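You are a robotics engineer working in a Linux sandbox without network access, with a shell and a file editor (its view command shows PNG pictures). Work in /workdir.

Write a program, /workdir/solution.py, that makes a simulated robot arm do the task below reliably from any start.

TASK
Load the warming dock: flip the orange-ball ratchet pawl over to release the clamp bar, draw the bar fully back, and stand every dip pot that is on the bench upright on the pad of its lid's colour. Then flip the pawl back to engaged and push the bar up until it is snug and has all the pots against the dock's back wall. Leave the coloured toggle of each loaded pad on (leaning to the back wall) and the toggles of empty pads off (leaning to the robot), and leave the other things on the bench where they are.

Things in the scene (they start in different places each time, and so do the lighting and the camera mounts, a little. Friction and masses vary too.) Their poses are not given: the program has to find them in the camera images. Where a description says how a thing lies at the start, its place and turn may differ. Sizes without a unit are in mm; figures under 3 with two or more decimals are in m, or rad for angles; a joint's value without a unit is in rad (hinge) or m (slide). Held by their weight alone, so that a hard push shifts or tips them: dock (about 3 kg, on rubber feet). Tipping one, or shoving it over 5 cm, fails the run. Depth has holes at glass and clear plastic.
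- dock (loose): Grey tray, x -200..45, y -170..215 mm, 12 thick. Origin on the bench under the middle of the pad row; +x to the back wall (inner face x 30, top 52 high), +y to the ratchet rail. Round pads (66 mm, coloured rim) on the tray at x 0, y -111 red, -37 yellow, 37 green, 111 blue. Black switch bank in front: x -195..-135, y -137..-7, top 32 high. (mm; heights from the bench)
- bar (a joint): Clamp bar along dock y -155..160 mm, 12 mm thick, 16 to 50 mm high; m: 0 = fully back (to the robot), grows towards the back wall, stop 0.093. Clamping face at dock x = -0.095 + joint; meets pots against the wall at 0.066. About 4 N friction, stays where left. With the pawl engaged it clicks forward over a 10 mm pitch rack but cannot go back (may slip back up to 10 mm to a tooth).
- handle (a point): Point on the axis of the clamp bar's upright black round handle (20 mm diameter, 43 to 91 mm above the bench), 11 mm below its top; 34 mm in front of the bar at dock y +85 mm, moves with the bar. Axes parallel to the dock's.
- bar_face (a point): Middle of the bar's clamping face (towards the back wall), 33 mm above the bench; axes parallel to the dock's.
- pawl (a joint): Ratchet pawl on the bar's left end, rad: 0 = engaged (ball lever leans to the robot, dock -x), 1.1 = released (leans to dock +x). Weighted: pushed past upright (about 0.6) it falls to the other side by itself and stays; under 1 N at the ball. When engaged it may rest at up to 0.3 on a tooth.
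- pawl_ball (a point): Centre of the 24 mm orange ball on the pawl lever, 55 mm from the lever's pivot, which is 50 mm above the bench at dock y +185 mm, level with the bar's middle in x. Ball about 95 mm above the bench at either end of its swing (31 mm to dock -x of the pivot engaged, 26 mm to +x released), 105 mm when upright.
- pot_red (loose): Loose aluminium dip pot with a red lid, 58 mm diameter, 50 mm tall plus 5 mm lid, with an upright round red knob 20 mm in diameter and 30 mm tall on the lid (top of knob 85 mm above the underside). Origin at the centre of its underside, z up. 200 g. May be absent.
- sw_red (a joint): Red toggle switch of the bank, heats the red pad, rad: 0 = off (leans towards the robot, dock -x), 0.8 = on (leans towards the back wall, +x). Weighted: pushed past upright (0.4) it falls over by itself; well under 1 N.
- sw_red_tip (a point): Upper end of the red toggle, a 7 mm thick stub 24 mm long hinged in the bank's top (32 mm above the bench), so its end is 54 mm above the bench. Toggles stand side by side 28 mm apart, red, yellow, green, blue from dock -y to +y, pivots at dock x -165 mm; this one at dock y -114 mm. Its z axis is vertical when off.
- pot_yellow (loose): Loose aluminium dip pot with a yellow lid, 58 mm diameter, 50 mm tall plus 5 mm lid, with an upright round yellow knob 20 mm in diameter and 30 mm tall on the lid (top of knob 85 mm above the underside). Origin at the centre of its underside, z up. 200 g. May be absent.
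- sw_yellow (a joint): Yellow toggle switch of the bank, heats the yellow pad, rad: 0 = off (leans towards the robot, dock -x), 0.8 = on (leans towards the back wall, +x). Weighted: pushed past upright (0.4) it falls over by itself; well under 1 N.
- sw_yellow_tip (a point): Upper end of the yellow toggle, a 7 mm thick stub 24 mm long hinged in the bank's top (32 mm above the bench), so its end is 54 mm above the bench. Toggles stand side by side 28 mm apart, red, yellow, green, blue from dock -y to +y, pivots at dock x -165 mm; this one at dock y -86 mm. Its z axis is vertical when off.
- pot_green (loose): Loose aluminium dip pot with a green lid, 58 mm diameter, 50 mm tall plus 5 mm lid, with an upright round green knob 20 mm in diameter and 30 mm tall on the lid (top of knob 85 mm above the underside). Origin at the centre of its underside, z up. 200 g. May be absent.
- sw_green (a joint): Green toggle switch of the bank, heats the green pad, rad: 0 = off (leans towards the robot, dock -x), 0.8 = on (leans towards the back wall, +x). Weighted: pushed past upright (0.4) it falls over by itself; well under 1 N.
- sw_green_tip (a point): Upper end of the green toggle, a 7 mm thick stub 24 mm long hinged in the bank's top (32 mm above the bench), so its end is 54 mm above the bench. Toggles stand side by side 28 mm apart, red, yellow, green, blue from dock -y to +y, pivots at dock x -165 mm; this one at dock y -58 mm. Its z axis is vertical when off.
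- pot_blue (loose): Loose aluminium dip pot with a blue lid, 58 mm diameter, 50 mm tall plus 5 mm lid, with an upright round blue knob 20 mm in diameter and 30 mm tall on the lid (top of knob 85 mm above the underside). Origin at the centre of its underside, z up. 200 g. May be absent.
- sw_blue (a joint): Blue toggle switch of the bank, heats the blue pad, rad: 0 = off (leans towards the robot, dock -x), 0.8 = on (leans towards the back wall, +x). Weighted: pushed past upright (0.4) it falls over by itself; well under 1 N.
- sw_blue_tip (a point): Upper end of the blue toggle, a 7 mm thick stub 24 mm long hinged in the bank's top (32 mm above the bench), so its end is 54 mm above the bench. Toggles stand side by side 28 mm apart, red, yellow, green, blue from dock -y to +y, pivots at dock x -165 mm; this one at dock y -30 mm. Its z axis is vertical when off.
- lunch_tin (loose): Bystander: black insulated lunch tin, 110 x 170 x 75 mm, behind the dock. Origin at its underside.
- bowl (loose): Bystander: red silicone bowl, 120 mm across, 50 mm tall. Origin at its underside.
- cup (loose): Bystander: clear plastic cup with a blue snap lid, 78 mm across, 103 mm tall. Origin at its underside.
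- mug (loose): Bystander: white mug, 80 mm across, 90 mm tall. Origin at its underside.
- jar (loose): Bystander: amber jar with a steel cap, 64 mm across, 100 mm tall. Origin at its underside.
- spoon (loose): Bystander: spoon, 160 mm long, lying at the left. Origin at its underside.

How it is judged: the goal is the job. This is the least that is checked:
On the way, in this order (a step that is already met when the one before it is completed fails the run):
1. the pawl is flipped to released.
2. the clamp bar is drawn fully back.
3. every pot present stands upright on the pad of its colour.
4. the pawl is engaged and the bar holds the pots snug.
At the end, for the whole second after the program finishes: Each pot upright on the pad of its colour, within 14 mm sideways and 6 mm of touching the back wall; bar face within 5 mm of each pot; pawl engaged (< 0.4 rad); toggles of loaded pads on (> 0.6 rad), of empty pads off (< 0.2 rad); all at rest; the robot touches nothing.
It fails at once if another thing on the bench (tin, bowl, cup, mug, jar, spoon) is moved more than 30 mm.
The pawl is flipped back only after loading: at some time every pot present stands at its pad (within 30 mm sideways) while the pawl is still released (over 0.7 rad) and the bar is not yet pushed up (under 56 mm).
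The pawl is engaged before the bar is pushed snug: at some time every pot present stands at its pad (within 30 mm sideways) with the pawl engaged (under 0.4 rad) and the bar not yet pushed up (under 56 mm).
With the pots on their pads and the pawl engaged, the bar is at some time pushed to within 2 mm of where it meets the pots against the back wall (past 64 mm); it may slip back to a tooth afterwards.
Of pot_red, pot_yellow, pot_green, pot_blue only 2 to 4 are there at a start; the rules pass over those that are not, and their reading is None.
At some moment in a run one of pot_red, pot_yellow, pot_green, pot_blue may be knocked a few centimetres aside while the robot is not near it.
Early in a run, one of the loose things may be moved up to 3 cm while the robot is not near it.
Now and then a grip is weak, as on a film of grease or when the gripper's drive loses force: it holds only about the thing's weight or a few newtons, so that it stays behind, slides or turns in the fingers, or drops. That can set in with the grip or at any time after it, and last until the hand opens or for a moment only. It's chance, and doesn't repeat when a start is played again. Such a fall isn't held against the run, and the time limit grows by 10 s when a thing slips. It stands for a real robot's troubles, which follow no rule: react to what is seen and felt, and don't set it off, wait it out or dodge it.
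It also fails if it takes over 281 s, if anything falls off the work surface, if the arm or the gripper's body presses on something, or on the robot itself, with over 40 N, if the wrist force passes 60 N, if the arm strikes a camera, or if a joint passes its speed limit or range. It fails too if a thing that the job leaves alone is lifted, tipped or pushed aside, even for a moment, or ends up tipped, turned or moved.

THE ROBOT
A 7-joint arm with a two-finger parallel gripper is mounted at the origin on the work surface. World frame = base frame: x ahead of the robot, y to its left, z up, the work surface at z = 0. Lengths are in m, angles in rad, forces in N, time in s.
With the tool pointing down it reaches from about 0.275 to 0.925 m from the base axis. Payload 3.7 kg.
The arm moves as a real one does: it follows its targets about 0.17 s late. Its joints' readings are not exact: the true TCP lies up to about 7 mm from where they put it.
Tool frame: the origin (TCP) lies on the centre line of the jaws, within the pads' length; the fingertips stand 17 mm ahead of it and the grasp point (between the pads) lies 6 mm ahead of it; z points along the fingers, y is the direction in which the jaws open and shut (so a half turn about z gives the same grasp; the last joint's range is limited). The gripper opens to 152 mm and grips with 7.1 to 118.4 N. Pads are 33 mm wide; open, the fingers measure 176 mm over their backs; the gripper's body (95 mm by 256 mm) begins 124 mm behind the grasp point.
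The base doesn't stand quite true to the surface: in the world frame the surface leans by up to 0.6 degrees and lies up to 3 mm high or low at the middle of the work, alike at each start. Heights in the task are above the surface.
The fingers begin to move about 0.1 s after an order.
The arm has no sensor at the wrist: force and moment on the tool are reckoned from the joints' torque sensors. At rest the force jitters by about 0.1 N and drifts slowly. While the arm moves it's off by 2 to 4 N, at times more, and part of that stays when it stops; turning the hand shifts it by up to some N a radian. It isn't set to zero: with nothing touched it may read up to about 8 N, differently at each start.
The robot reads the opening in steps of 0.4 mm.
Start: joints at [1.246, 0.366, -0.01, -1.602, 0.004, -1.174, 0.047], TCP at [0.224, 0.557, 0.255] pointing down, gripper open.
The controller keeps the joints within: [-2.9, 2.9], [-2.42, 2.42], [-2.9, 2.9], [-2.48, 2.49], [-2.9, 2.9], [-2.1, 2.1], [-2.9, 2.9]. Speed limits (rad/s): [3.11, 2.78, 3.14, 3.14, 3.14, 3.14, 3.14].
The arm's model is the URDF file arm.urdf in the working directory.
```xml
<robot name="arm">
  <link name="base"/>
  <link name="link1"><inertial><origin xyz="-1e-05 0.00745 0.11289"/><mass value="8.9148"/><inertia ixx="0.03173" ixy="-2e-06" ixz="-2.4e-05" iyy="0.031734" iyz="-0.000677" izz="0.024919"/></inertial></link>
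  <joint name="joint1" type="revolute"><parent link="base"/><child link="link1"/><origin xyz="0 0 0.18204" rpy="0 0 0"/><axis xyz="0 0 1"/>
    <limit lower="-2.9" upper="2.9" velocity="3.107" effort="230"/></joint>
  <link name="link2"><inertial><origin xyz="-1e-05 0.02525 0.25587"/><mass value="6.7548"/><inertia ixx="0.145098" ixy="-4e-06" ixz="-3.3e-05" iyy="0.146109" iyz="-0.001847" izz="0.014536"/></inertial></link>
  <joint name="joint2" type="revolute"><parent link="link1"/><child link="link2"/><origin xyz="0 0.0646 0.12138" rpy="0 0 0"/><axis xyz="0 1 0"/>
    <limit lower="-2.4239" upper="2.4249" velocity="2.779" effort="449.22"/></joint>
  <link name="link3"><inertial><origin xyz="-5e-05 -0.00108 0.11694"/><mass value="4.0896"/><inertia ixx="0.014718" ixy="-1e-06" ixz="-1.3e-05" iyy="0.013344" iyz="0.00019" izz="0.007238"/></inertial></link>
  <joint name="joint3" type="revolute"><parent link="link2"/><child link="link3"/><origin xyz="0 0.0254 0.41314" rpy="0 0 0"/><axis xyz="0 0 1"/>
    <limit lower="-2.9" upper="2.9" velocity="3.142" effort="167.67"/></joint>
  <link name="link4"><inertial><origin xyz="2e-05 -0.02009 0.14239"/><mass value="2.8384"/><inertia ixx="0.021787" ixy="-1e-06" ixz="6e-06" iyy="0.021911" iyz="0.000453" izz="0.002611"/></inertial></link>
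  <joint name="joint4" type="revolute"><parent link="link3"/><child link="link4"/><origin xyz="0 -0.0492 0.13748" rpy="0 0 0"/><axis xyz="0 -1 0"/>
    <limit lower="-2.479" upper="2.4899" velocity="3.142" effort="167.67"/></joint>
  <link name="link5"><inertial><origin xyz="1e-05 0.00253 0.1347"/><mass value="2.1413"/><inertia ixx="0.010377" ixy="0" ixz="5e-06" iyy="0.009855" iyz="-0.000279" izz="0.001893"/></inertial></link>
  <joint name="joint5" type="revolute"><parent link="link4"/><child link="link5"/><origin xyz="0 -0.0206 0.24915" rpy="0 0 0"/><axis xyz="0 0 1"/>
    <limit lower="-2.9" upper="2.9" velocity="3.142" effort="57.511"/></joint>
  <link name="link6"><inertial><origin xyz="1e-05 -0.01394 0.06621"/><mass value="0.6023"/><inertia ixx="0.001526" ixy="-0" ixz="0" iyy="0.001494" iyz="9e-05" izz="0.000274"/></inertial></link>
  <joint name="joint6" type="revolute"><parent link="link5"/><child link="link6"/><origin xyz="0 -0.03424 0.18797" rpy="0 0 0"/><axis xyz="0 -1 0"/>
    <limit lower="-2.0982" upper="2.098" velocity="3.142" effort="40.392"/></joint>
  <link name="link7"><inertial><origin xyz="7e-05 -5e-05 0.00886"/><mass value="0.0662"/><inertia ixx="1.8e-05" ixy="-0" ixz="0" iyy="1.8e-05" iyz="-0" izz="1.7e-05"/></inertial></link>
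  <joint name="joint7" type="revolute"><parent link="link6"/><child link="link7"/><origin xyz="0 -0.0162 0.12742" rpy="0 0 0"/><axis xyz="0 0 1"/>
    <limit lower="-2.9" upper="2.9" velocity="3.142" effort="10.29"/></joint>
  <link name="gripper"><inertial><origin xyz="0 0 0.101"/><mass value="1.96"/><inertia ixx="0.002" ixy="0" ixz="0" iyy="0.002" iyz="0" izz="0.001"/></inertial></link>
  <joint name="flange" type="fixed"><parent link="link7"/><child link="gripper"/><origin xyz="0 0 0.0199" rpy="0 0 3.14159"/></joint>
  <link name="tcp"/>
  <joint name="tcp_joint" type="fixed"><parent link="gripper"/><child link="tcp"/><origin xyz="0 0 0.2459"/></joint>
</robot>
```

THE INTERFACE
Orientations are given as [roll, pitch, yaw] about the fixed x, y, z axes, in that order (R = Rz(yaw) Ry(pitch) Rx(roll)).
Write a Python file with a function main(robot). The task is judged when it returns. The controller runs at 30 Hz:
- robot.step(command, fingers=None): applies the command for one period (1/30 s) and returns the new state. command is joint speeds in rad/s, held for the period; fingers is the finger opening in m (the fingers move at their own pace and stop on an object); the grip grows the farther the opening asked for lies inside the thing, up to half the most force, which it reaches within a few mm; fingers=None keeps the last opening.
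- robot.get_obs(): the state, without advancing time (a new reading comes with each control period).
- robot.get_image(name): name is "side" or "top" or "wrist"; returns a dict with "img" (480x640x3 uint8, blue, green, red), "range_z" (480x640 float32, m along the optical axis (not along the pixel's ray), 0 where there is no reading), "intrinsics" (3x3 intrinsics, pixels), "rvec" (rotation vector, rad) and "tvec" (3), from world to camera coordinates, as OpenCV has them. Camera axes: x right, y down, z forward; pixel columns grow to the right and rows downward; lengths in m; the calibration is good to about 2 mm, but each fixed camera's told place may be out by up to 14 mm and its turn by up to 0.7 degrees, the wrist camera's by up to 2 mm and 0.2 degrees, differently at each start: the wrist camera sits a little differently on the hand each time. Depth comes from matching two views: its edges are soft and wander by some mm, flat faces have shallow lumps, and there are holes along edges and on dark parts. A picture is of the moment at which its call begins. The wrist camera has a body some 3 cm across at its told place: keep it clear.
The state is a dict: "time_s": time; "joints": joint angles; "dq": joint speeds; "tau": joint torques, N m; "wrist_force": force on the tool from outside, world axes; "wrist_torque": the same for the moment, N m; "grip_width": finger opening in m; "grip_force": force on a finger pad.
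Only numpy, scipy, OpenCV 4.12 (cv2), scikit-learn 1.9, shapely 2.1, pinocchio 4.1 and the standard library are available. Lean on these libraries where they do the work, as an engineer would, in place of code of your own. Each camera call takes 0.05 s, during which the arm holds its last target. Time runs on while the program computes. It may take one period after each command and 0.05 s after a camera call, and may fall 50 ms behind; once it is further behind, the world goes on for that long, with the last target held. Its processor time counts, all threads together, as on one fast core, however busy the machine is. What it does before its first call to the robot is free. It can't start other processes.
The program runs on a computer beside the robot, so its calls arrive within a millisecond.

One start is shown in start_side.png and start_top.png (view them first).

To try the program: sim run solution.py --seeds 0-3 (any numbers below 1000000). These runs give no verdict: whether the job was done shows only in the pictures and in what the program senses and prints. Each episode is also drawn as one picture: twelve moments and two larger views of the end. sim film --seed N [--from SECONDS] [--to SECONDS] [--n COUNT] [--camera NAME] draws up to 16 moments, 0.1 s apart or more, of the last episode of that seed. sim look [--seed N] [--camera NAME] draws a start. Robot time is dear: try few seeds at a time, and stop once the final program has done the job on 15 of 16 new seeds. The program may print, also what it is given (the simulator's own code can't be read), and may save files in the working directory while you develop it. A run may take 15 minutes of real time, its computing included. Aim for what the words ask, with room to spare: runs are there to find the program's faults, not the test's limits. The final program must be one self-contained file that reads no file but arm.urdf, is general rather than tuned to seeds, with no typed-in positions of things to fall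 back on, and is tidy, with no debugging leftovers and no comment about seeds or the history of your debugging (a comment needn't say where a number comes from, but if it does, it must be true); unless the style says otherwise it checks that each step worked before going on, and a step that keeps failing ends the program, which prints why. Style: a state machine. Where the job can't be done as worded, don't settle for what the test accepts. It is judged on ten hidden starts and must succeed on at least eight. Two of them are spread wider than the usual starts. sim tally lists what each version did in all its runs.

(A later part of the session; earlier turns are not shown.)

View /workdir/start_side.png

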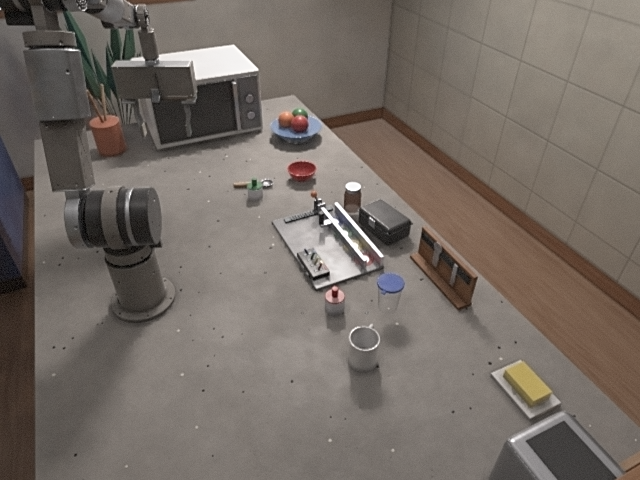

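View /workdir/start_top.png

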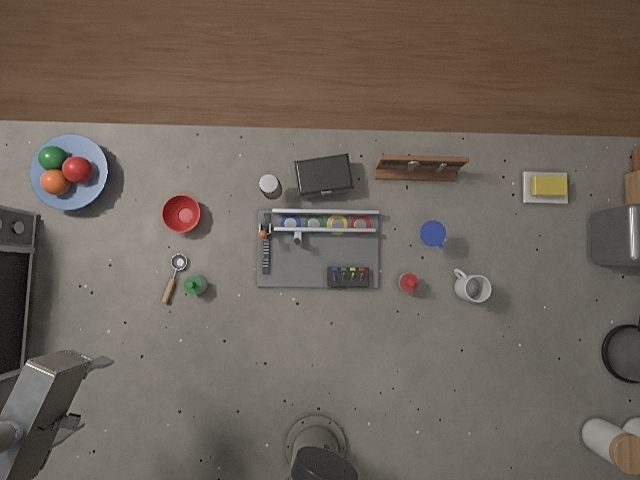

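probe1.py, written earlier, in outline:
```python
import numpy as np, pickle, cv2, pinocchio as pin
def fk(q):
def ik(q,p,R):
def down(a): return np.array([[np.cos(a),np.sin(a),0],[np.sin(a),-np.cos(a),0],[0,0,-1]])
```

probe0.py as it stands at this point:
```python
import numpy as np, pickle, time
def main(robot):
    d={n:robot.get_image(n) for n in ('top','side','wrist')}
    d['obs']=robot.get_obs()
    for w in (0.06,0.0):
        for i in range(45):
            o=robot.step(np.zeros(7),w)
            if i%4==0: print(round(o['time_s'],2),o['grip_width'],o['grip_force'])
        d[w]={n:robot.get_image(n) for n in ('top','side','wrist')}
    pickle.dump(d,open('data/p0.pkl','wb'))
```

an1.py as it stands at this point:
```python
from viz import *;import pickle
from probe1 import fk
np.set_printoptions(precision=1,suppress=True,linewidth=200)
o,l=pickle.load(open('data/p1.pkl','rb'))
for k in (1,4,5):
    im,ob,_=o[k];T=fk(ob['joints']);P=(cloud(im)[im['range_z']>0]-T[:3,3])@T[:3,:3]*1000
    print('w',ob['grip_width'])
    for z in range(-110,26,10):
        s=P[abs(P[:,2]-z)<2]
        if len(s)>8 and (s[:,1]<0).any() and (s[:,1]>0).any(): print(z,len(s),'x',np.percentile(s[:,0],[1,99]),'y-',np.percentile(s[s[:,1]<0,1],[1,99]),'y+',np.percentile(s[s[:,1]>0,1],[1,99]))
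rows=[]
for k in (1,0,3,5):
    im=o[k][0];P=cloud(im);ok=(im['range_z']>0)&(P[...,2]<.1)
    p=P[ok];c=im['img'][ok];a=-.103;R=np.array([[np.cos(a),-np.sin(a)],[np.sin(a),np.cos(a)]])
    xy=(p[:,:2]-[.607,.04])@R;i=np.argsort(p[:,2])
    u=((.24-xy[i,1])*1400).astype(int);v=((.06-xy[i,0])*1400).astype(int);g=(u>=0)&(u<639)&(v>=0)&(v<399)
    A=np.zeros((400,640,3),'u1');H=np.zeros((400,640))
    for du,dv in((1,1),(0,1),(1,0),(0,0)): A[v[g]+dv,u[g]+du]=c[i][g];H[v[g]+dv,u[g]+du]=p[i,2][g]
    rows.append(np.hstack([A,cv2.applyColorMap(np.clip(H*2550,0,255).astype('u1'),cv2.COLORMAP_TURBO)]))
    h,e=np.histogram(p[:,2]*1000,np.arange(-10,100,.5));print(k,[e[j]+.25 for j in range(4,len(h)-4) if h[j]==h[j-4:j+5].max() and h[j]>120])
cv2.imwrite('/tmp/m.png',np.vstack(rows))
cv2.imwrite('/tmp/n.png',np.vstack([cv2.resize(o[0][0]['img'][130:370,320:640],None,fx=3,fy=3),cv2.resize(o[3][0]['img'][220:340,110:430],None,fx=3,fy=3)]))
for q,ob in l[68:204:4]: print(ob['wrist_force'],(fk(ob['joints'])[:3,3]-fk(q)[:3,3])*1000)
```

```bash
cd /workdir; cat > solution.py <<'E'
"""Load the warming dock.

A state machine. The top camera says roughly where the dock and the pots are; the
wrist camera measures each thing just before it is touched. Every action leads back
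to INSPECT, which looks at the dock and picks the first step that is not yet done,
so a step that did not work is seen and repeated, up to a limit.

Units are m, rad, N and s. Poses are 4x4 matrices.
"""
from collections import Counter
from dataclasses import dataclass
from enum import Enum, auto

import cv2
import numpy as np
import pinocchio as pin
from scipy import ndimage, sparse
from scipy.optimize import least_squares
from scipy.sparse.csgraph import dijkstra
from scipy.spatial.transform import Rotation, Slerp

# Dock, in its own frame.
COLOURS = ("red", "yellow", "green", "blue")
PAD_Y = dict(zip(COLOURS, (-0.111, -0.037, 0.037, 0.111)))
TOGGLE_Y = dict(zip(COLOURS, (-0.114, -0.086, -0.058, -0.030)))
TRAY, TRAY_TOP = ((-0.200, 0.045), (-0.170, 0.215)), 0.012
BANK, BANK_TOP = ((-0.195, -0.135), (-0.137, -0.007)), 0.032
WALL, WALL_TOP = ((0.030, 0.042), (-0.155, 0.160)), 0.052
TOGGLE_X, LABEL_X = -0.165, -0.141
HANDLE_X, HANDLE_Y, HANDLE_TOP, HANDLE_R = -0.141, 0.085, 0.091, 0.010  # bar fully back
PIVOT_X, PIVOT_Y = -0.101, 0.185                                        # bar fully back
LEVER, BALL_R, PAWL_UPRIGHT = 0.055, 0.012, 0.6
BAR_SNUG = 0.066

# Pot, from its underside.
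POT_R, BODY_TOP, LID_TOP, KNOB_R, KNOB_TOP = 0.029, 0.050, 0.055, 0.010, 0.085
HUES = {"red": (0, 7), "yellow": (26, 8), "green": (66, 20), "blue": (112, 12),
        "orange": (11, 8)}  # centre and half width, on OpenCV's scale of 180

# Robot.
DT = 1 / 30
TIP = 0.017             # fingertips ahead of the TCP
FINGER_HALF = 0.0165    # half the pads' width
OPEN, KNOB_OPEN, KNOB_GRIP, SHUT = 0.150, 0.044, 0.010, 0.0
REACH = (0.29, 0.90)
TRAVEL_Z = 0.16         # TCP height at which the fingers clear all that is on the bench
CARRY_GAP = 0.032       # under a carried pot: it cannot drag even if its knob slides
BUMP_FORCE = 22.0
TIME_LIMIT = 281.0

# Height map of the bench.
CELL, GRID_ORIGIN, GRID_SHAPE = 0.005, np.array([0.05, -0.75]), (190, 300)
UP = np.array([0.0, 0.0, 1.0])


class StepFailed(Exception):
    """A step went wrong and may be tried again."""


class GiveUp(Exception):
    """The job cannot be finished."""


# ---------------------------------------------------------------- geometry

def pose(position, rotation=np.eye(3)):
    out = np.eye(4)
    out[:3, :3], out[:3, 3] = rotation, position
    return out


def yawed(yaw):
    return pin.exp3(UP * yaw)


def yaw_of(frame):
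    return np.arctan2(frame[1, 0], frame[0, 0])


def pointing_down(position, yaw=0.0):
    return pose(position, yawed(yaw) @ np.diag([1.0, -1.0, -1.0]))


def shifted(frame, offset):
    return pose(frame[:3, 3] + offset, frame[:3, :3])


def at_height(frame, z):
    return shifted(frame, UP * (z - frame[2, 3]))


def apply(frame, points):
    return np.asarray(points) @ frame[:3, :3].T + frame[:3, 3]


def local(frame, points):
    return (np.asarray(points) - frame[:3, 3]) @ frame[:3, :3]


def unit(vector):
    return vector / np.linalg.norm(vector)


def around(centre, half):
    return centre - half, centre + half


def inside(points, box, margin=0.0):
    """Which points lie in a box given as one (low, high) pair per axis."""
    return np.logical_and.reduce([(points[..., i] > lo - margin) & (points[..., i] < hi + margin)
                                  for i, (lo, hi) in enumerate(box)])


def box_points(box, pitch=0.008):
    axes = [np.linspace(lo, hi, int((hi - lo) / pitch) + 2) for lo, hi in box]
    return np.stack(np.meshgrid(*axes), -1).reshape(-1, 3)


# The hand in the tool frame, open for a knob: fingers, body and camera.
HAND = np.vstack([box_points(((-0.017, 0.017), (-0.035, 0.035), (-0.020, TIP))),
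                  box_points(((-0.017, 0.017), (-0.044, 0.044), (-0.105, -0.020))),
                  box_points(((-0.048, 0.048), (-0.128, 0.128), (-0.200, -0.105)), 0.016),
                  box_points(((0.060, 0.110), (-0.010, 0.050), (-0.250, -0.200)), 0.016)])


# ---------------------------------------------------------------- arm

class Arm:
    """Cartesian moves with a force guard, on top of the joint speed interface."""

    MOVED = [0, 1, 3, 4, 5, 6]  # the redundant third joint stays where it starts
    JOINT_SPEED, TURN_SPEED, LAG_STEPS = 1.8, 1.1, 10

    def __init__(self, robot):
        self.robot = robot
        self.model = pin.buildModelFromUrdf("arm.urdf")
        self.data = self.model.createData()
        self.tcp_id = self.model.getFrameId("tcp")
        self.obs = robot.get_obs()
        self.q = np.array(self.obs["joints"])
        self.force = np.array(self.obs["wrist_force"])
        self.fingers = OPEN

    def forward(self, q):
        pin.framesForwardKinematics(self.model, self.data, np.asarray(q))
        return self.data.oMf[self.tcp_id].homogeneous.copy()

    @property
    def target(self):
        return self.forward(self.q)

    @property
    def tcp(self):
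        return self.forward(self.obs["joints"])

    def inverse(self, goal, q):
        """Joints near q that put the TCP at goal, or None."""
        q = q.copy()
        for _ in range(40):
            now = self.forward(q)
            error = np.r_[goal[:3, 3] - now[:3, 3], pin.log3(goal[:3, :3] @ now[:3, :3].T)]
            if np.abs(error).max() < 1e-5:
                return q if np.all(np.abs(q) < self.model.upperPositionLimit - 0.04) else None
            jac = pin.computeFrameJacobian(self.model, self.data, q, self.tcp_id,
                                           pin.LOCAL_WORLD_ALIGNED)[:, self.MOVED]
            change = np.linalg.solve(jac.T @ jac + 1e-5 * np.eye(6), jac.T @ error)
            q[self.MOVED] += change / max(1.0, np.abs(change).max() / 0.3)
        return None

    def plan(self, poses, speed):
        """Joint targets, one per period, from here through the poses, or None."""
        poses = np.array([self.target, *poses])
        places, turns = poses[:, :3, 3], Rotation.from_matrix(poses[:, :3, :3])
        spans = np.maximum(np.linalg.norm(np.diff(places, axis=0), axis=1) / speed,
                           (turns[1:] * turns[:-1].inv()).magnitude() / self.TURN_SPEED)
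        knots = np.r_[0, np.cumsum(spans + 1e-6)]
        rate = np.convolve(np.ones(int(knots[-1] / DT) + 1), np.hanning(int(6 + 30 * speed)))
        times = np.minimum(np.cumsum(rate) / rate.sum(), 1.0) * knots[-1]
        track = np.column_stack([np.interp(times, knots, axis) for axis in places.T])
        joints = [self.q]
        for place, turn in zip(track, Slerp(knots, turns)(times).as_matrix()):
            q = self.inverse(pose(place, turn), joints[-1])
            if q is None or np.abs(q - joints[-1]).max() > 0.2:
                return None
            joints.append(q)
        return joints[1:]

    def step(self, q):
        periods = int(np.abs(q - self.q).max() / (self.JOINT_SPEED * DT)) + 1
        for _ in range(periods):
            self.obs = self.robot.step((q - self.q) / (periods * DT), self.fingers)
            self.force = 0.6 * self.force + 0.4 * np.array(self.obs["wrist_force"])
        self.q = q

    def hold(self, periods):
        for _ in range(periods):
            self.step(self.q)

    def move(self, *poses, speed, until=None, limit=BUMP_FORCE):
        """Move through the poses. Returns True if until() ended the move early."""
        joints = self.plan(poses, speed)
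        if joints is None:
            raise StepFailed(f"cannot reach {poses[-1][:3, 3].round(3)}")
        rest, trail = self.force, [self.q] * 5
        for q in joints + joints[-1:] * self.LAG_STEPS:
            self.step(q)
            trail.append(q)
            bumped = np.linalg.norm(self.force - rest) > limit
            if bumped or (until and until()):
                for earlier in trail[-2:-6:-1]:  # take back what the arm still lags behind
                    self.step(earlier)
                self.hold(self.LAG_STEPS)
                if bumped:
                    raise StepFailed("the hand met an unexpected force")
                return True
        return False

    def rise(self, z=TRAVEL_Z):
        if self.target[2, 3] < z - 0.001:
            self.move(at_height(self.target, z), speed=0.25, limit=2 * BUMP_FORCE)

    def travel(self, goal, fingers):
        """Go to a pose above the clutter, swinging round the base."""
        self.rise()
        self.fingers = fingers
        ends = np.array([self.target, goal])
        x, y, z = ends[:, :3, 3].T
        share = np.linspace(0, 1, 25)[1:]
        radius, angle, height = (np.interp(share, (0, 1), v)
                                 for v in (np.hypot(x, y), np.arctan2(y, x), z))
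        turns = Slerp((0, 1), Rotation.from_matrix(ends[:, :3, :3]))(share).as_matrix()
        places = np.column_stack([radius * np.cos(angle), radius * np.sin(angle), height])
        self.move(*map(pose, places, turns), speed=0.4)

    def set_fingers(self, width):
        """Order an opening and wait until the fingers stand still."""
        self.fingers = width
        widths = []
        while len(widths) < 8 or (np.ptp(widths[-4:]) > 0.0005 and len(widths) < 45):
            self.hold(1)
            widths.append(self.obs["grip_width"])

    def holds_knob(self):
        return 0.016 < self.obs["grip_width"] < 0.030

    def resisted(self, direction, newtons):
        """A test for a new force against motion in the given direction."""
        rest = self.force
        return lambda: (rest - self.force) @ direction > newtons


# ---------------------------------------------------------------- perception

class View:
    """One picture as world points, with their heights above the bench."""

    def __init__(self, shot, dock=None, tcp=None):
        depth, k = shot["range_z"], np.asarray(shot["intrinsics"])
        rotation = cv2.Rodrigues(np.asarray(shot["rvec"], float))[0]
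        rows, cols = np.indices(depth.shape)
        self.eye = -rotation.T @ np.ravel(shot["tvec"])
        self.rays = np.dstack([(cols - k[0, 2]) / k[0, 0], (rows - k[1, 2]) / k[1, 1],
                               np.ones(depth.shape)]) @ rotation
        self.points = self.eye + self.rays * depth[..., None]
        self.hsv = cv2.cvtColor(cv2.GaussianBlur(shot["img"], (3, 3), 0), cv2.COLOR_BGR2HSV)
        self.valid = depth > 0
        if tcp is not None:
            hand = self.valid & (local(tcp, self.points)[..., 2] < TIP + 0.005)
            self.valid &= cv2.dilate(hand.astype(np.uint8), np.ones((15, 15))) == 0
        self.bench = self._fit_bench(dock)
        self.height = (self.points - self.bench[:3, 3]) @ self.bench[:3, 2]

    def _fit_bench(self, dock):
        """A frame on the bench's surface, from what shows of the bench and the tray."""
        points = self.points[::5, ::5][self.valid[::5, ::5]]
        points = points[inside(points, ((0.05, 0.95), (-0.7, 0.7), (-0.05, 0.05)))]
        if len(points) < 200:
            raise StepFailed("the bench is not in view")
        if dock is not None:
            points[inside(local(dock, points), TRAY), 2] -= TRAY_TOP
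        design = np.column_stack([points[:, :2], np.ones(len(points))])
        plane = np.array([0, 0, np.median(points[:, 2])])
        for band in (0.015, 0.008, 0.005, 0.003, 0.003):
            near = np.abs(design @ plane - points[:, 2]) < band
            plane = np.linalg.lstsq(design[near], points[near, 2], rcond=None)[0]
        return pose(UP * plane[2], pin.exp3(np.array([plane[1], -plane[0], 0])))

    def coloured(self, colour):
        centre, half = HUES[colour]
        off = np.abs((self.hsv[..., 0].astype(np.int16) - centre + 90) % 180 - 90)
        return (off <= half) & (self.hsv[..., 1] > 70) & (self.hsv[..., 2] > 30)

    def on_plane(self, mask, frame, z):
        """Where the masked pixels' rays meet the plane at z of a frame, in that frame."""
        eye, rays = local(frame, self.eye), self.rays[mask] @ frame[:3, :3]
        return eye + rays * ((z - eye[2]) / rays[:, 2:])

    def height_grid(self):
        """Greatest height in each cell of the map, NaN where nothing is seen."""
        cells = cell_of(self.points[self.valid])
        grid = np.full(GRID_SHAPE, -np.inf)
        np.maximum.at(grid, cells, self.height[self.valid])
        return np.where(np.isfinite(grid), grid, np.nan)

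    def blobs(self, colour, above):
        """Masks of the patches of a colour, above a height, that could belong to a pot."""
        mask = self.coloured(colour) & self.valid & (self.height > above)
        joined = cv2.morphologyEx(mask.astype(np.uint8), cv2.MORPH_CLOSE, np.ones((3, 3)))
        count, labels, stats, _ = cv2.connectedComponentsWithStats(joined)
        for label in sorted(range(1, count), key=lambda i: -stats[i, cv2.CC_STAT_AREA]):
            if stats[label, cv2.CC_STAT_AREA] < 15:
                return
            blob = mask & (labels == label)
            xy = self.points[blob][:, :2]
            radius = np.percentile(np.linalg.norm(xy - xy.mean(0), axis=1), 90)
            if 0.006 < radius < 0.038:
                yield blob


def cell_of(points):
    index = np.rint((np.asarray(points)[..., :2] - GRID_ORIGIN) / CELL).astype(int)
    return tuple(np.clip(index, 0, np.array(GRID_SHAPE) - 1).T)


GRID_XY = GRID_ORIGIN + CELL * np.moveaxis(np.indices(GRID_SHAPE), 0, -1)
GRID_RADIUS = np.linalg.norm(GRID_XY, axis=-1)


def match_dock(view, yaws):
    """The dock's pose to a cell or so, by matching its outline to the height map."""
    grid = view.height_grid()
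    layers = [np.nan_to_num(np.sign(grid - level)).astype(np.float32) for level in (0.007, 0.023)]
    offsets = CELL * (np.moveaxis(np.indices((131, 131)), 0, -1) - 65)
    best_score, best = 0.3, None
    for yaw in yaws:
        xy = offsets @ yawed(yaw)[:2, :2]
        tray, tall = inside(xy, TRAY), inside(xy, BANK) | inside(xy, WALL, 0.002)
        kernels = (3.0 * tray - 2.0 * inside(xy, TRAY, 0.02), 4.0 * tall - 1.0 * tray)
        score = sum(cv2.filter2D(layer, -1, kernel.astype(np.float32), borderType=cv2.BORDER_CONSTANT)
                    for layer, kernel in zip(layers, kernels)) / np.abs(kernels).sum()
        if score.max() > best_score:
            best_score = score.max()
            best = pose([*GRID_XY.reshape(-1, 2)[score.argmax()], 0], yawed(yaw))
    if best is None:
        raise StepFailed("the dock is not in view")
    return view.bench @ best


def align_to_labels(view, dock):
    """Shift the dock's pose so that it fits the coloured labels on the switch bank."""
    shifts = []
    for colour, y in TOGGLE_Y.items():
        seen = view.on_plane(view.coloured(colour) & (view.height < BANK_TOP + 0.004), dock, BANK_TOP)
        centre = np.array([LABEL_X + 0.003, y, BANK_TOP])
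        for half in (0.010, 0.007, 0.006, 0.006):
            patch = seen[inside(seen, (around(centre[0], half), around(centre[1], 0.016)))]
            if len(patch) < 30:
                break
            centre = patch.mean(0)
        else:
            shifts.append(centre - (LABEL_X, y, BANK_TOP))
    if len(shifts) < 2:
        raise StepFailed("the switch bank is not in view")
    return dock @ pose(np.median(shifts, axis=0))


def refine_dock(view, dock):
    """The dock's turn and x from the top of its back wall, its y from the labels."""
    top = view.valid & (np.abs(view.height - WALL_TOP + 0.001) < 0.004) & (view.hsv[..., 1] < 70)
    wall, middle = local(dock, view.points[top]), np.mean(WALL[0])
    line = np.array([0, middle])
    for half in (0.016, 0.010, 0.009):
        strip = wall[(np.abs(wall[:, 0] - np.polyval(line, wall[:, 1])) < half)
                     & (np.abs(wall[:, 1]) < 0.145)]
        if len(strip) < 500:
            raise StepFailed("the back wall is not in view")
        line = np.polyfit(strip[:, 1], strip[:, 0], 1)
    dock = dock @ pose([line[1] - middle, 0, 0], yawed(-line[0]))
    return dock @ pose(local(dock, align_to_labels(view, dock)[:3, 3]) * (0, 1, 0))


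def read_clamp(view, dock):
    """The bar's and the pawl's joint values, from the handle's top and the ball."""
    high = view.valid & (view.height > 0.075)
    handle = local(dock, view.points[high & ~view.coloured("blue")])
    handle = handle[inside(handle, ((-0.165, -0.030), around(HANDLE_Y, 0.014), around(HANDLE_TOP, 0.005)))]
    ball = local(dock, view.points[high & view.coloured("orange")])
    ball = ball[inside(ball, ((-0.165, 0.050), around(PIVOT_Y, 0.025)))]
    if len(handle) < 30 or len(ball) < 30:
        raise StepFailed("the bar's handle or the pawl's ball is not in view")
    bar = np.percentile(handle[:, 0], (10, 90)).mean() - HANDLE_X
    surface = np.median(ball, axis=0)
    centre = surface + 0.7 * BALL_R * unit(surface - local(dock, view.eye))
    return bar, PAWL_UPRIGHT + np.arcsin(np.clip((centre[0] - PIVOT_X - bar) / LEVER, -1, 1))


def toggle_is_on(view, dock, colour):
    stub = view.on_plane(view.coloured(colour), dock, BANK_TOP + 0.012)
    stub = stub[inside(stub, (around(TOGGLE_X, 0.017), around(TOGGLE_Y[colour], 0.012)))]
    if len(stub) < 20:
        raise StepFailed(f"the {colour} toggle is not in view")
    return stub[:, 0].mean() > TOGGLE_X


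@dataclass
class Pot:
    base: np.ndarray  # centre of the underside
    axis: np.ndarray  # towards the knob

    def at(self, along):
        return self.base + along * self.axis

    @property
    def tilt(self):
        return np.arccos(np.clip(self.axis[2], -1, 1))

    @property
    def frame(self):
        return pose(self.base, Rotation.align_vectors([self.axis], [UP])[0].as_matrix())

    def _gap(self, points, radius, low, high):
        """Signed distance of points from a cylinder on the pot's axis."""
        along = (points - self.base) @ self.axis
        radial = np.linalg.norm(points - self.base - np.outer(along, self.axis), axis=1) - radius
        axial = np.maximum(low - along, along - high)
        return (np.hypot(np.maximum(radial, 0), np.maximum(axial, 0))
                + np.minimum(np.maximum(radial, axial), 0))

    def lid_gap(self, points):
        return np.minimum(self._gap(points, POT_R, BODY_TOP - 0.003, LID_TOP),
                          self._gap(points, KNOB_R, BODY_TOP, KNOB_TOP))

    def body_gap(self, points):
        return self._gap(points, POT_R, 0, LID_TOP)


def thinned(points, count=300):
    return points[::len(points) // count + 1]


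def fit_pot(guess, lid, body):
    """Fit the pot's shape to points on its lid and knob and on its body: (cost, pot)."""
    frame, lid, body = guess.frame, thinned(lid), thinned(body)

    def varied(x):
        axis = unit(frame[:3, :3] @ (x[3], x[4], 1))
        return Pot(guess.at(LID_TOP) + x[:3] - LID_TOP * axis, axis)

    def gaps(x):
        pot = varied(x)
        return np.r_[pot.lid_gap(lid), pot.body_gap(body)] / 0.0015

    fit = least_squares(gaps, np.zeros(5), loss="cauchy", x_scale=(1, 1, 1, 30, 30), max_nfev=25)
    return fit.cost, varied(fit.x)


def find_standing_pot(view, colour):
    """A pot that shows its knob and its whole lid, upright or leaning."""
    mask = view.coloured(colour) & view.valid
    for knob in view.blobs(colour, 0.074):
        points = view.points[knob]
        top = np.median(points[points[:, 2] > np.percentile(points[:, 2], 98) - 0.006], axis=0)
        near = mask.copy()
        near[mask] = np.linalg.norm(view.points[mask] - (top - 0.022 * UP), axis=1) < 0.045
        _, pot = fit_pot(Pot(top - KNOB_TOP * UP, UP), view.points[near], np.empty((0, 3)))
        on_lid = np.abs(pot.lid_gap(view.points[near])) < 0.003
        outline = view.on_plane(near, pot.frame, (BODY_TOP + LID_TOP) / 2)[:, :2]
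        outline = outline[np.linalg.norm(outline, axis=1) < POT_R + 0.004].astype(np.float32)
        if on_lid.mean() < 0.7 or len(outline) < 300:
            continue
        disc = cv2.moments(cv2.convexHull(outline))
        if disc["m00"] > 0.8 * np.pi * POT_R ** 2 and np.linalg.norm(pot.at(KNOB_TOP) - top) < 0.009:
            centre = (disc["m10"] / disc["m00"], disc["m01"] / disc["m00"], 0)
            return Pot(apply(pot.frame, centre), pot.axis)
    return None


def find_fallen_pot(view, colour):
    """A pot on its side: a patch of colour at one end of a bare metal cylinder."""
    raised = view.points[view.valid & (view.height > 0.030) & ~view.coloured(colour)]
    for blob in view.blobs(colour, 0.024):
        lid = view.points[blob]
        middle = lid.mean(0)
        body = raised[np.linalg.norm(raised - middle, axis=1) < 0.065]
        if len(lid) < 350 or len(body) < 500:
            continue
        axes = [yawed(yaw)[:, 0] for yaw in np.arange(8) * np.pi / 4]
        _, pot = min((fit_pot(Pot(middle - 0.012 * UP - 0.063 * axis, axis), lid, body)
                      for axis in axes), key=lambda fit: fit[0])
        on_knob = (lid - pot.base) @ pot.axis > LID_TOP + 0.010
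        if (np.mean(np.abs(pot.lid_gap(lid)) < 0.003) > 0.6 and on_knob.mean() > 0.15
                and np.sum(np.abs(pot.body_gap(body)) < 0.003) > 0.6 * len(lid)):
            return pot
    return None


def find_pot(view, colour):
    return find_standing_pot(view, colour) or find_fallen_pot(view, colour)


def pot_leads(view, dock, colour):
    """Places off the dock where the top camera sees something like a pot of this colour."""
    leads = []
    for above in (0.062, 0.020):
        for blob in view.blobs(colour, above):
            place = np.median(view.points[blob], axis=0)
            if (np.median(view.height[blob]) < 0.090 and 0.22 < np.hypot(*place[:2]) < REACH[1]
                    and place[0] > GRID_ORIGIN[0] and not inside(local(dock, place), TRAY)
                    and all(np.linalg.norm(place[:2] - lead[:2]) > 0.04 for lead in leads)):
                leads.append(place)
    return leads


# ---------------------------------------------------------------- obstacles

def widened(grid, radius):
    reach = int(radius / CELL)
    disc = np.hypot(*(np.indices((2 * reach + 1,) * 2) - reach)) * CELL <= radius
    return cv2.dilate(grid, disc.astype(np.uint8))


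class HeightMap:
    """The latest height seen of each cell of the bench."""

    def __init__(self):
        self.grid = np.zeros(GRID_SHAPE)

    def update(self, view):
        seen = view.height_grid()
        self.grid = np.where(np.isnan(seen), self.grid, seen)

    def without(self, pot):
        """The heights with one pot taken away and stray readings dropped."""
        grid = ndimage.median_filter(self.grid, 3)
        for along in np.linspace(0.01, KNOB_TOP - 0.02, 4):
            under = np.linalg.norm(GRID_XY - pot.at(along)[:2], axis=-1) < POT_R + 0.012
            grid[under] = np.minimum(grid[under], TRAY_TOP)
        return grid


def hand_room(grid, tool):
    """The sideways margin, up to 20 mm, that the hand has at a pose; negative if none."""
    points = apply(tool, HAND)
    cells = cell_of(points)
    return next((margin for margin in (0.020, 0.015, 0.010, 0.005, 0.0)
                 if np.all(points[:, 2] > widened(grid, margin)[cells])), -1.0)


def carry_route(grid, start, goal):
    """Rows of x, y and height for a pot's underside, going round things rather than over."""
    floor = np.maximum(widened(grid, POT_R + 0.007), 0)
    tall = floor > 0.031
    room = ndimage.distance_transform_edt(~tall) * CELL
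    cost = (1 + 40 * floor + tall * (15 + 200 * floor) + 4 * np.exp(-room / 0.012)
            + 500 * ((GRID_RADIUS < REACH[0]) | (GRID_RADIUS > REACH[1]))).ravel()
    node = np.arange(cost.size).reshape(GRID_SHAPE)
    pairs = ((node[1:], node[:-1], 1), (node[:, 1:], node[:, :-1], 1),
             (node[1:, 1:], node[:-1, :-1], 2 ** 0.5), (node[1:, :-1], node[:-1, 1:], 2 ** 0.5))
    graph = sum(sparse.csr_matrix((length * (cost[a] + cost[b]).ravel(), (a.ravel(), b.ravel())),
                                  shape=(cost.size,) * 2) for a, b, length in pairs)
    towards = dijkstra(graph, directed=False, indices=node[cell_of(goal)], return_predecessors=True)[1]
    nodes = [node[cell_of(start)]]
    while towards[nodes[-1]] >= 0:
        nodes.append(towards[nodes[-1]])
    xy = np.vstack([[start[:2]] * 8, GRID_XY.reshape(-1, 2)[nodes], [goal[:2]] * 8])
    xy = ndimage.gaussian_filter1d(xy, 2, axis=0, mode="nearest")
    height = ndimage.maximum_filter1d(floor[cell_of(xy)], 13, mode="nearest")
    return np.column_stack([xy, ndimage.uniform_filter1d(height, 13, mode="nearest") + CARRY_GAP])


# ---------------------------------------------------------------- the job

class State(Enum):
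    SURVEY = auto()
    INSPECT = auto()
    RELEASE_PAWL = auto()
    DRAW_BAR = auto()
    LOCATE_POT = auto()
    STAND_POT_UP = auto()
    GRASP_POT = auto()
    CARRY_POT = auto()
    SET_POT_DOWN = auto()
    ENGAGE_PAWL = auto()
    CLAMP = auto()
    SET_TOGGLES = auto()
    RECOVER = auto()
    DONE = auto()


MAX_TRIES = {State.SURVEY: 7, State.RELEASE_PAWL: 5, State.DRAW_BAR: 5, State.ENGAGE_PAWL: 5,
             State.CLAMP: 5, State.SET_TOGGLES: 4, State.RECOVER: 12}
MAX_TRIES_PER_POT = 7


class Job:
    """One method per state; each returns the next state or raises StepFailed."""

    def __init__(self, robot):
        self.robot, self.arm, self.map = robot, Arm(robot), HeightMap()
        self.park = self.arm.target     # the start pose leaves the top camera's view free
        self.tries = Counter()
        self.dock = self.bar = None     # the dock's pose and the bar's travel, as last seen
        self.leads = {}                 # colour -> places at which to look for that pot
        self.present = set()            # pots that the wrist camera has confirmed
        self.loaded = set()             # pots that stand on their pads
        self.colour = self.pot = None   # the pot being handled
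        self.bench = None               # the bench's surface by that pot
        self.in_hand = None             # its underside in the tool frame
        self.recounted = self.drawn = self.pressed = self.toggles_set = False

    def run(self):
        state = State.SURVEY
        while state is not State.DONE:
            if state in MAX_TRIES:
                self.count_try(state.name, MAX_TRIES[state])
            if self.arm.obs["time_s"] > TIME_LIMIT + 10 * self.tries[State.RECOVER.name]:
                raise GiveUp(f"out of time before {state.name}")
            try:
                state = getattr(self, state.name.lower())()
            except StepFailed as failure:
                self.say(f"{state.name} failed: {failure}")
                state = State.RECOVER
        self.say(f"done: {', '.join(sorted(self.loaded))} loaded, clamped and switched on")

    def say(self, text):
        print(f"{self.arm.obs['time_s']:6.1f} s  {text}")

    def count_try(self, step, limit):
        self.tries[step] += 1
        if self.tries[step] > limit:
            raise GiveUp(f"{step} has not worked in {limit} tries")

    # Shared motions.

    def on_dock(self, x, y, tip_height):
        """The tool pointing down with its fingertips at a point of the dock."""
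        return self.dock @ pointing_down((x, y, tip_height + TIP))

    def look(self, tool):
        """Take a wrist picture from a tool pose, or from as near to it as the arm reaches."""
        radius = np.hypot(*tool[:2, 3])
        self.arm.travel(shifted(tool, tool[:3, 3] * (1, 1, 0) * (np.clip(radius, *REACH) / radius - 1)), OPEN)
        self.arm.set_fingers(OPEN)
        view = View(self.robot.get_image("wrist"), self.dock, self.arm.tcp)
        self.map.update(view)
        return view

    def lower_shut_fingers(self, x, y, tip_height):
        start = self.on_dock(x, y, tip_height)
        self.arm.travel(at_height(start, TRAVEL_Z), SHUT)
        self.arm.set_fingers(SHUT)
        if self.arm.move(start, speed=0.08, until=self.arm.resisted(-UP, 9)):
            raise StepFailed("the fingers landed on something")

    def flip_pawl(self, direction):
        """Push the ball past upright along the dock's x with the side of the shut fingers."""
        pivot, tip_height = PIVOT_X + self.bar, 0.083
        self.lower_shut_fingers(pivot - direction * (0.040 + BALL_R + FINGER_HALF), PIVOT_Y, tip_height)
        end = pivot + direction * (0.014 - BALL_R - FINGER_HALF)
        self.arm.move(self.on_dock(end, PIVOT_Y, tip_height + 0.006), speed=0.05)

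    def slide_bar(self, direction, stop, newtons):
        """Push the handle until the bar meets its stop. Returns whether the stop was felt.

        Pushing with the side of the fingers puts no sideways load on the loose dock."""
        tip_height = 0.062
        x = HANDLE_X - direction * (HANDLE_R + FINGER_HALF)
        self.lower_shut_fingers(x + self.bar - direction * 0.008, HANDLE_Y, tip_height)
        stopped = self.arm.resisted(direction * self.dock[:3, 0], newtons)
        near, beyond = (self.on_dock(x + stop + direction * d, HANDLE_Y, tip_height) for d in (-0.006, 0.008))
        jammed = direction * (stop - self.bar) > 0 and self.arm.move(near, speed=0.035, until=stopped)
        felt = not jammed and self.arm.move(beyond, speed=0.004, until=stopped)
        self.arm.move(shifted(self.arm.target, -direction * 0.007 * self.dock[:3, 0]), speed=0.04, limit=40)
        return felt

    def grip_knob(self, tool):
        """Come in along the tool's axis and close on the knob."""
        approach = shifted(tool, -0.04 * tool[:3, 2])
        self.arm.travel(at_height(approach, max(TRAVEL_Z, approach[2, 3])), KNOB_OPEN)
        self.arm.set_fingers(KNOB_OPEN)
        if self.arm.move(approach, tool, speed=0.08, until=self.arm.resisted(-UP, 9)):
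            raise StepFailed(f"the fingers landed on something by the {self.colour} pot")
        self.arm.set_fingers(KNOB_GRIP)
        if not self.arm.holds_knob():
            raise StepFailed(f"missed the {self.colour} pot's knob")

    def move_pot(self, *poses, speed):
        """Move with the pot in hand, stopping if it leaves the fingers."""
        try:
            if self.arm.move(*poses, speed=speed, until=lambda: not self.arm.holds_knob()):
                raise StepFailed(f"the {self.colour} pot slipped out of the fingers")
        finally:
            self.leads[self.colour] = [self.arm.tcp[:3, 3]]

    def touch_down(self, tool):
        """Lower the pot until it stands, expected at the given tool pose, and let go."""
        self.move_pot(shifted(tool, 0.004 * UP), speed=0.05)
        self.arm.move(shifted(tool, -0.005 * UP), speed=0.007, until=self.arm.resisted(-UP, 5))
        self.arm.set_fingers(KNOB_OPEN)

    # States.

    def survey(self):
        """Find the dock and whatever looks like a pot with the top camera."""
        if self.dock is not None:
            self.arm.travel(self.park, OPEN)
        view = View(self.robot.get_image("top"))
        dock = match_dock(view, np.radians(np.arange(-60, 61, 2)))
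        self.leads = {colour: pot_leads(view, dock, colour) for colour in COLOURS}
        if self.bar is None:  # the wrist camera has measured nothing better yet
            self.dock = pose([*dock[:2, 3], 0], yawed(yaw_of(dock)))
            self.map.update(view)
        self.say(f"on the bench: {', '.join(c for c in COLOURS if self.leads[c]) or 'no pots'}")
        return State.INSPECT

    def measure_dock(self):
        """Look at the whole dock, aiming again if it is not where it was expected."""
        for _ in range(3):
            view, expected = self.look(self.on_dock(-0.122, 0.010, 0.265)), self.dock
            self.dock = match_dock(view, yaw_of(expected) + np.radians(np.arange(-8, 9, 2)))
            if np.abs(local(expected, self.dock[:3, 3])).max() < 0.012:
                break
        self.dock = refine_dock(view, self.dock)
        return view

    def inspect(self):
        """Measure the dock, the clamp and the pots, and choose the next step."""
        view = self.measure_dock()
        self.bar, pawl = read_clamp(view, self.dock)
        pots = {colour: pot for colour in COLOURS if (pot := find_pot(view, colour))}
        places = {colour: local(self.dock, pot.at(LID_TOP)) for colour, pot in pots.items()}
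        off_pad = {c: place - (0, PAD_Y[c], TRAY_TOP + LID_TOP) for c, place in places.items()}
        self.present |= set(pots)
        self.leads.update({colour: [pot.at(LID_TOP)] for colour, pot in pots.items()})
        self.loaded = {c for c in pots if pots[c].tilt < 0.12 and np.all(np.abs(off_pad[c]) < (0.008, 0.009, 0.005))}
        waiting = [c for c in COLOURS if c not in self.loaded and (self.leads[c] or c in self.present)]
        self.say(f"bar {1000 * self.bar:.1f} mm, pawl {pawl:.2f} rad" + "".join(
            f", {c} at {1000 * off_pad[c][0]:+.1f} {1000 * off_pad[c][1]:+.1f} mm" for c in sorted(self.loaded)))

        if waiting:
            self.pressed = self.toggles_set = False
            if pawl < 0.8:
                return State.RELEASE_PAWL
            if self.bar > 0.004 or not self.drawn:
                return State.DRAW_BAR
            self.colour = min(waiting, key=lambda colour: self.loading_rank(colour, places))
            return State.LOCATE_POT
        if not self.recounted or not self.loaded:
            self.recounted = True
            return State.SURVEY
        if pawl > 0.45:
            return State.ENGAGE_PAWL
        if not self.pressed or self.bar < BAR_SNUG - 0.004 or any(off_pad[c][0] < -0.003 for c in self.loaded):
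            return State.CLAMP
        return State.DONE if self.toggles_set else State.SET_TOGGLES

    def loading_rank(self, colour, places):
        """Free pads come first, then strays on the tray, then inner pads, then far pads."""
        blocked = any(np.hypot(x, y - PAD_Y[colour]) < 2 * POT_R + 0.004
                      for other, (x, y, _) in places.items() if other != colour)
        stray = colour in places and inside(places[colour], TRAY, POT_R)
        side = np.sign(local(self.dock, self.leads[colour][0])[1]) if self.leads[colour] else 0
        return blocked, not stray, abs(PAD_Y[colour]), side * PAD_Y[colour]

    def release_pawl(self):
        self.flip_pawl(+1)
        return State.INSPECT

    def draw_bar(self):
        self.drawn = self.slide_bar(-1, 0.0, 13)
        return State.INSPECT

    def locate_pot(self):
        """Find the pot with the wrist camera and end up looking at it from close above."""
        self.count_try(f"loading the {self.colour} pot", MAX_TRIES_PER_POT)
        leads, yaw = self.leads[self.colour], yaw_of(self.dock)
        if not leads:
            return State.SURVEY
        place = leads.pop(0)
        for height in (0.26, TRAVEL_Z, TRAVEL_Z, TRAVEL_Z, TRAVEL_Z):
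            view = self.look(pointing_down([*place[:2], height], yaw) @ pose((-0.045, -0.010, 0)))
            self.pot, self.bench = find_pot(view, self.colour), view.bench
            if self.pot is None:
                self.say(f"no {self.colour} pot at {place[:2].round(2)}")
                return State.LOCATE_POT if leads else State.INSPECT
            self.present.add(self.colour)
            before, place = place, self.pot.at(LID_TOP)
            if height == TRAVEL_Z and np.linalg.norm(place - before) < 0.006:
                break
        self.leads[self.colour] = [place]
        return State.GRASP_POT if self.pot.tilt < 0.75 else State.STAND_POT_UP

    def stand_pot_up(self):
        """Take a fallen pot's knob at a slant, turn it upright and stand it on a free spot."""
        self.say(f"the {self.colour} pot lies on its side")
        for grasp, lifted, turned, standing in self.righting_plans():
            if self.arm.plan([lifted, grasp, lifted, turned, standing], 0.4) is not None:
                self.grip_knob(grasp)
                self.move_pot(lifted, speed=0.12)
                self.move_pot(turned, speed=0.2)
                self.move_pot(shifted(standing, 0.02 * UP), speed=0.12)
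                self.touch_down(standing)
                self.arm.move(shifted(self.arm.target, 0.04 * UP), speed=0.1)
                return State.LOCATE_POT
        raise StepFailed(f"no room to stand the {self.colour} pot up")

    def righting_plans(self):
        """Tool poses (grasp, lifted, turned, standing) at which the hand has room."""
        grid, pot = self.map.without(self.pot), self.pot
        to_bench = np.linalg.inv(self.bench)
        grip_at = KNOB_TOP - 0.007
        room = ndimage.distance_transform_edt(grid < 0.007) * CELL
        cost = (np.linalg.norm(GRID_XY - pot.base[:2], axis=-1) + 20 * np.maximum(0.075 - room, 0)
                + 5 * np.maximum(np.abs(GRID_RADIUS - 0.55) - 0.12, 0))
        spot = apply(self.bench, [*GRID_XY.reshape(-1, 2)[cost.argmin()], 0])
        across = unit(np.cross(pot.axis, UP))
        for slant in np.radians((45, 55, 35, 65, 75)):  # between the tool's and the pot's axes
            ahead = -pin.exp3(across * slant) @ pot.axis
            for jaws in (across, -across):
                grasp = pose(pot.at(grip_at) - 0.006 * ahead, np.column_stack([np.cross(jaws, ahead), jaws, ahead]))
                if hand_room(grid, shifted(to_bench @ grasp, TRAY_TOP * UP)) < 0:
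                    continue
                for spin in np.radians((0, 45, -45, 90, -90, 135, -135)):
                    standing = pose(spot, yawed(spin)) @ np.linalg.inv(pot.frame) @ grasp
                    if hand_room(grid, to_bench @ standing) >= 0.015:
                        yield grasp, at_height(grasp, 0.21), at_height(standing, 0.21), standing

    def grasp_pot(self):
        """Grip the knob along the pot's axis, turned so that the fingers have most room."""
        grid, pot = self.map.without(self.pot), self.pot
        if pot.tilt < 0.06:
            pot = Pot(pot.at(LID_TOP) - LID_TOP * self.bench[:3, 2], self.bench[:3, 2])
        tools = [pot.frame @ pointing_down(UP * (LID_TOP + 0.005 + TIP), yaw_of(self.dock) + turn)
                 for turn in np.radians((0, 30, -30, 60, -60, 90, -90))]
        tool = max(tools, key=lambda t: hand_room(grid, np.linalg.inv(self.bench) @ t))
        self.grip_knob(tool)
        self.in_hand = local(self.arm.tcp, pot.base) * (1, 0, 1)
        return State.CARRY_POT

    def over_pad(self, x, gap):
        """The tool pose that holds the pot's underside a gap above its pad, at dock x."""
        return self.dock @ pointing_down((x, PAD_Y[self.colour], TRAY_TOP + gap)) @ pose(-self.in_hand)

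    def carry_pot(self):
        end, held = self.over_pad(-0.016, 0), self.arm.target
        route = carry_route(self.map.without(self.pot), held[:3, 3], end[:3, 3])
        bench_z = apply(self.bench, [*held[:2, 3], 0])[2]
        route[:, 2] += np.linspace(bench_z + self.in_hand[2], end[2, 3] - TRAY_TOP, len(route))
        yaws = np.interp(np.linspace(0, 1, len(route)), (0.25, 0.7), (yaw_of(held), yaw_of(end)))
        self.move_pot(at_height(held, max(route[0, 2], held[2, 3] + 0.02)), speed=0.08)
        self.move_pot(*map(pointing_down, route, yaws), speed=0.17)
        return State.SET_POT_DOWN

    def measure_sag(self):
        """How far the lid has slid down from where it was gripped."""
        view = View(self.robot.get_image("wrist"), self.dock)
        points = local(self.arm.tcp, view.points[view.valid & view.coloured(self.colour)])
        expected = self.in_hand[2] - LID_TOP
        lid = points[inside(points, ((0.012, 0.027), around(0, 0.02), (expected - 0.01, expected + 0.035)))]
        return max(np.median(lid[:, 2]) - expected, 0.0) if len(lid) > 30 else 0.0

    def set_pot_down(self):
        """Come down clear of the back wall, then close up to it."""
        sag = self.measure_sag()
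        if sag > 0.003:
            self.say(f"the {self.colour} pot has slid {1000 * sag:.0f} mm in the fingers")
            self.in_hand[2] += sag
        self.move_pot(self.over_pad(-0.012, 0.010), speed=0.06)
        self.touch_down(self.over_pad(-0.002, 0))
        return State.INSPECT

    def engage_pawl(self):
        self.flip_pawl(-1)
        return State.INSPECT

    def clamp(self):
        self.pressed = self.slide_bar(+1, BAR_SNUG, 17)
        return State.INSPECT

    def set_toggles(self):
        """Read the toggles from close above and flip the wrong ones, until none is wrong."""
        for push in (0.001, 0.003, 0.005, None):
            view = self.look(self.on_dock(TOGGLE_X - 0.050, np.mean(BANK[1]) + 0.015, TRAVEL_Z - TIP))
            self.dock = align_to_labels(view, self.dock)
            wrong = [c for c in COLOURS if toggle_is_on(view, self.dock, c) != (c in self.loaded)]
            self.say(f"toggles to flip: {', '.join(wrong) or 'none'}")
            if not wrong or push is None:
                break
            for colour in wrong:
                self.flip_toggle(TOGGLE_Y[colour], 1 if colour in self.loaded else -1, push)
        if wrong:
            raise StepFailed(f"toggles still wrong: {', '.join(wrong)}")
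        self.toggles_set = True
        return State.INSPECT

    def flip_toggle(self, y, direction, push):
        """Sweep the side of the shut fingers to a little past the toggle's pivot."""
        tip_height = BANK_TOP + 0.015
        self.lower_shut_fingers(TOGGLE_X - direction * (0.021 + FINGER_HALF), y, tip_height)
        self.arm.move(self.on_dock(TOGGLE_X + direction * (push - FINGER_HALF), y, tip_height), speed=0.03,
                      until=self.arm.resisted(direction * self.dock[:3, 0], 8))

    def recover(self):
        """Stand down a pot that is still in hand, let go and back off."""
        if self.arm.fingers == KNOB_GRIP:
            if self.arm.holds_knob():
                self.arm.move(at_height(self.arm.target, LID_TOP), speed=0.02,
                              until=self.arm.resisted(-UP, 6), limit=2 * BUMP_FORCE)
            self.arm.set_fingers(KNOB_OPEN)
        self.arm.rise()
        return State.SURVEY if self.bar is None else State.INSPECT


def main(robot):
    cv2.setNumThreads(1)
    job = Job(robot)
    try:
        job.run()
    except GiveUp as reason:
        job.say(f"giving up: {reason}")
E
cat > hook.py <<'E'

import pickle, os, time as _t
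class _Rec:
    def __init__(s,r): s.r=r; s.log=[]; s.im=[]; s.job=None; s.st=''
    def get_obs(s): return s.r.get_obs()
    def step(s,c,f=None):
        o=s.r.step(c,f); s.log.append((o,s.job.arm.q.copy(),f,s.st,s.job.dock)); return o
    def get_image(s,n):
        i=s.r.get_image(n); s.im.append((n,i,s.job.arm.obs,s.job.dock,s.job.arm.tcp,s.st,s.job.map.grid.astype('f4'))); return i
def main(robot):
    cv2.setNumThreads(1)
    r=_Rec(robot); job=Job(r); r.job=job
    for st in State:
        n=st.name.lower()
        if hasattr(job,n):
            def w(f=getattr(job,n),n=n):
                r.st=n; return f()
            setattr(job,n,w)
    try: job.run()
    except GiveUp as e: job.say(f"giving up {e}")
    finally:
        fn='data/run_%d.pkl'%(int(r.im[0][1]['img'].sum())%100000); print(fn)
        pickle.dump((r.log,r.im),open(fn,'wb'))
E
cat > t1.py <<'E'
from solution import *;import pickle,time
from probe1 import fk
np.set_printoptions(precision=4,suppress=True,linewidth=200)
d=pickle.load(open('data/p0.pkl','rb'));t=time.process_time()
v=View(d['top']);D=match_dock(v,np.radians(np.arange(-60,61,2)));print(D[:3,3],yaw_of(D),time.process_time()-t)
for c in COLOURS: print(c,pot_leads(v,D,c))
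o,l=pickle.load(open('data/p1.pkl','rb'))
for k,(im,ob,_) in enumerate(o):
    t=time.process_time();v=View(im,D,fk(ob['joints']));print('--',k,time.process_time()-t)
    for c in COLOURS:
        p=find_pot(v,c)
        if p: print(c,p.at(LID_TOP),p.tilt,local(v.bench,p.base)[2])
    print(time.process_time()-t)
    try:
        E=match_dock(v,yaw_of(D)+np.radians(np.arange(-8,9,2)));print(E[:3,3],yaw_of(E));E=refine_dock(v,E);print(E[:3,3],yaw_of(E),'lab',local(E,align_to_labels(v,E)[:3,3]))
        print([toggle_is_on(v,E,c) for c in COLOURS])
        for c in COLOURS:
            p=v.on_plane(v.coloured(c)&v.valid&(v.height<.016),E,.0125)[:,:2]-(0,PAD_Y[c]);p=p[np.hypot(*p.T)<.038];print(c,np.array(cv2.minEnclosingCircle(p.astype('f4')*1000)[0]))
        print(read_clamp(v,E))
    except StepFailed as e: print(e)
E
OMP_NUM_THREADS=1 python3 t1.py
```

```text
[0.61   0.04   0.0072] -0.10472575260314004 0.818401442
red [array([0.3887, 0.4127, 0.0804])]
yellow [array([ 0.5806, -0.274 ,  0.0852])]
green [array([0.5707, 0.3482, 0.0823])]
blue [array([ 0.4003, -0.1886,  0.0847])]
-- 0 0.09591595999999991
red [0.3795 0.4066 0.051 ] 0.009468965429823888 0.00013506160014597842
green [0.5669 0.3426 0.0515] 0.006456549998519942 -4.080216453659716e-05
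0.20340581800000002
the dock is not in view
-- 1 0.03436210000000006
0.123373913
[ 0.6    0.035 -0.001] -0.10471895517731351
[ 0.6019  0.0354 -0.001 ] -0.0960579481965249 lab [-0.0007 -0.      0.    ]
[np.True_, np.True_, np.True_, np.True_]
red [-0.7796 -0.2594]
yellow [-1.0499 -0.566 ]
green [-0.3802 -0.5231]
blue [-0.4942 -0.0764]
(np.float64(0.08650348963507029), np.float64(0.1943109124692043))
-- 2 0.02378845899999993
0.09590955999999995
[ 0.605   0.035  -0.0008] -0.10472083661192937
[ 0.6018  0.0353 -0.0008] -0.09628334628183431 lab [-0.0005 -0.      0.    ]
the red toggle is not in view
-- 3 0.02397189899999974
0.565456835
[ 0.6     0.03   -0.0004] -0.10471404104192553
the back wall is not in view
-- 4 0.03339339600000013
yellow [ 0.5735 -0.2825  0.0567] 0.005528252745356578 1.4629143909484476e-05
0.10844803200000008
the dock is not in view
-- 5 0.022004914000000042
0.11343451500000024
[ 0.6     0.035  -0.0011] -0.10472410818757798
[ 0.6001  0.0334 -0.0011] -0.09627049241924653 lab [0.0004 0.     0.    ]
[np.True_, np.True_, np.True_, np.True_]
red [3.4327 3.1323]
yellow [1.9594 0.8209]
green [0.9453 0.0682]
blue [1.1869 0.7911]
the bar's handle or the pawl's ball is not in view
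-- 6 0.027813225000000052
yellow [ 0.5718 -0.2807  0.0568] 0.02018976055757721 0.00014364518264012074
blue [ 0.3897 -0.1991  0.0561] 0.023892224646995117 0.00027406800970958294
0.12027416099999977
the dock is not in view
```

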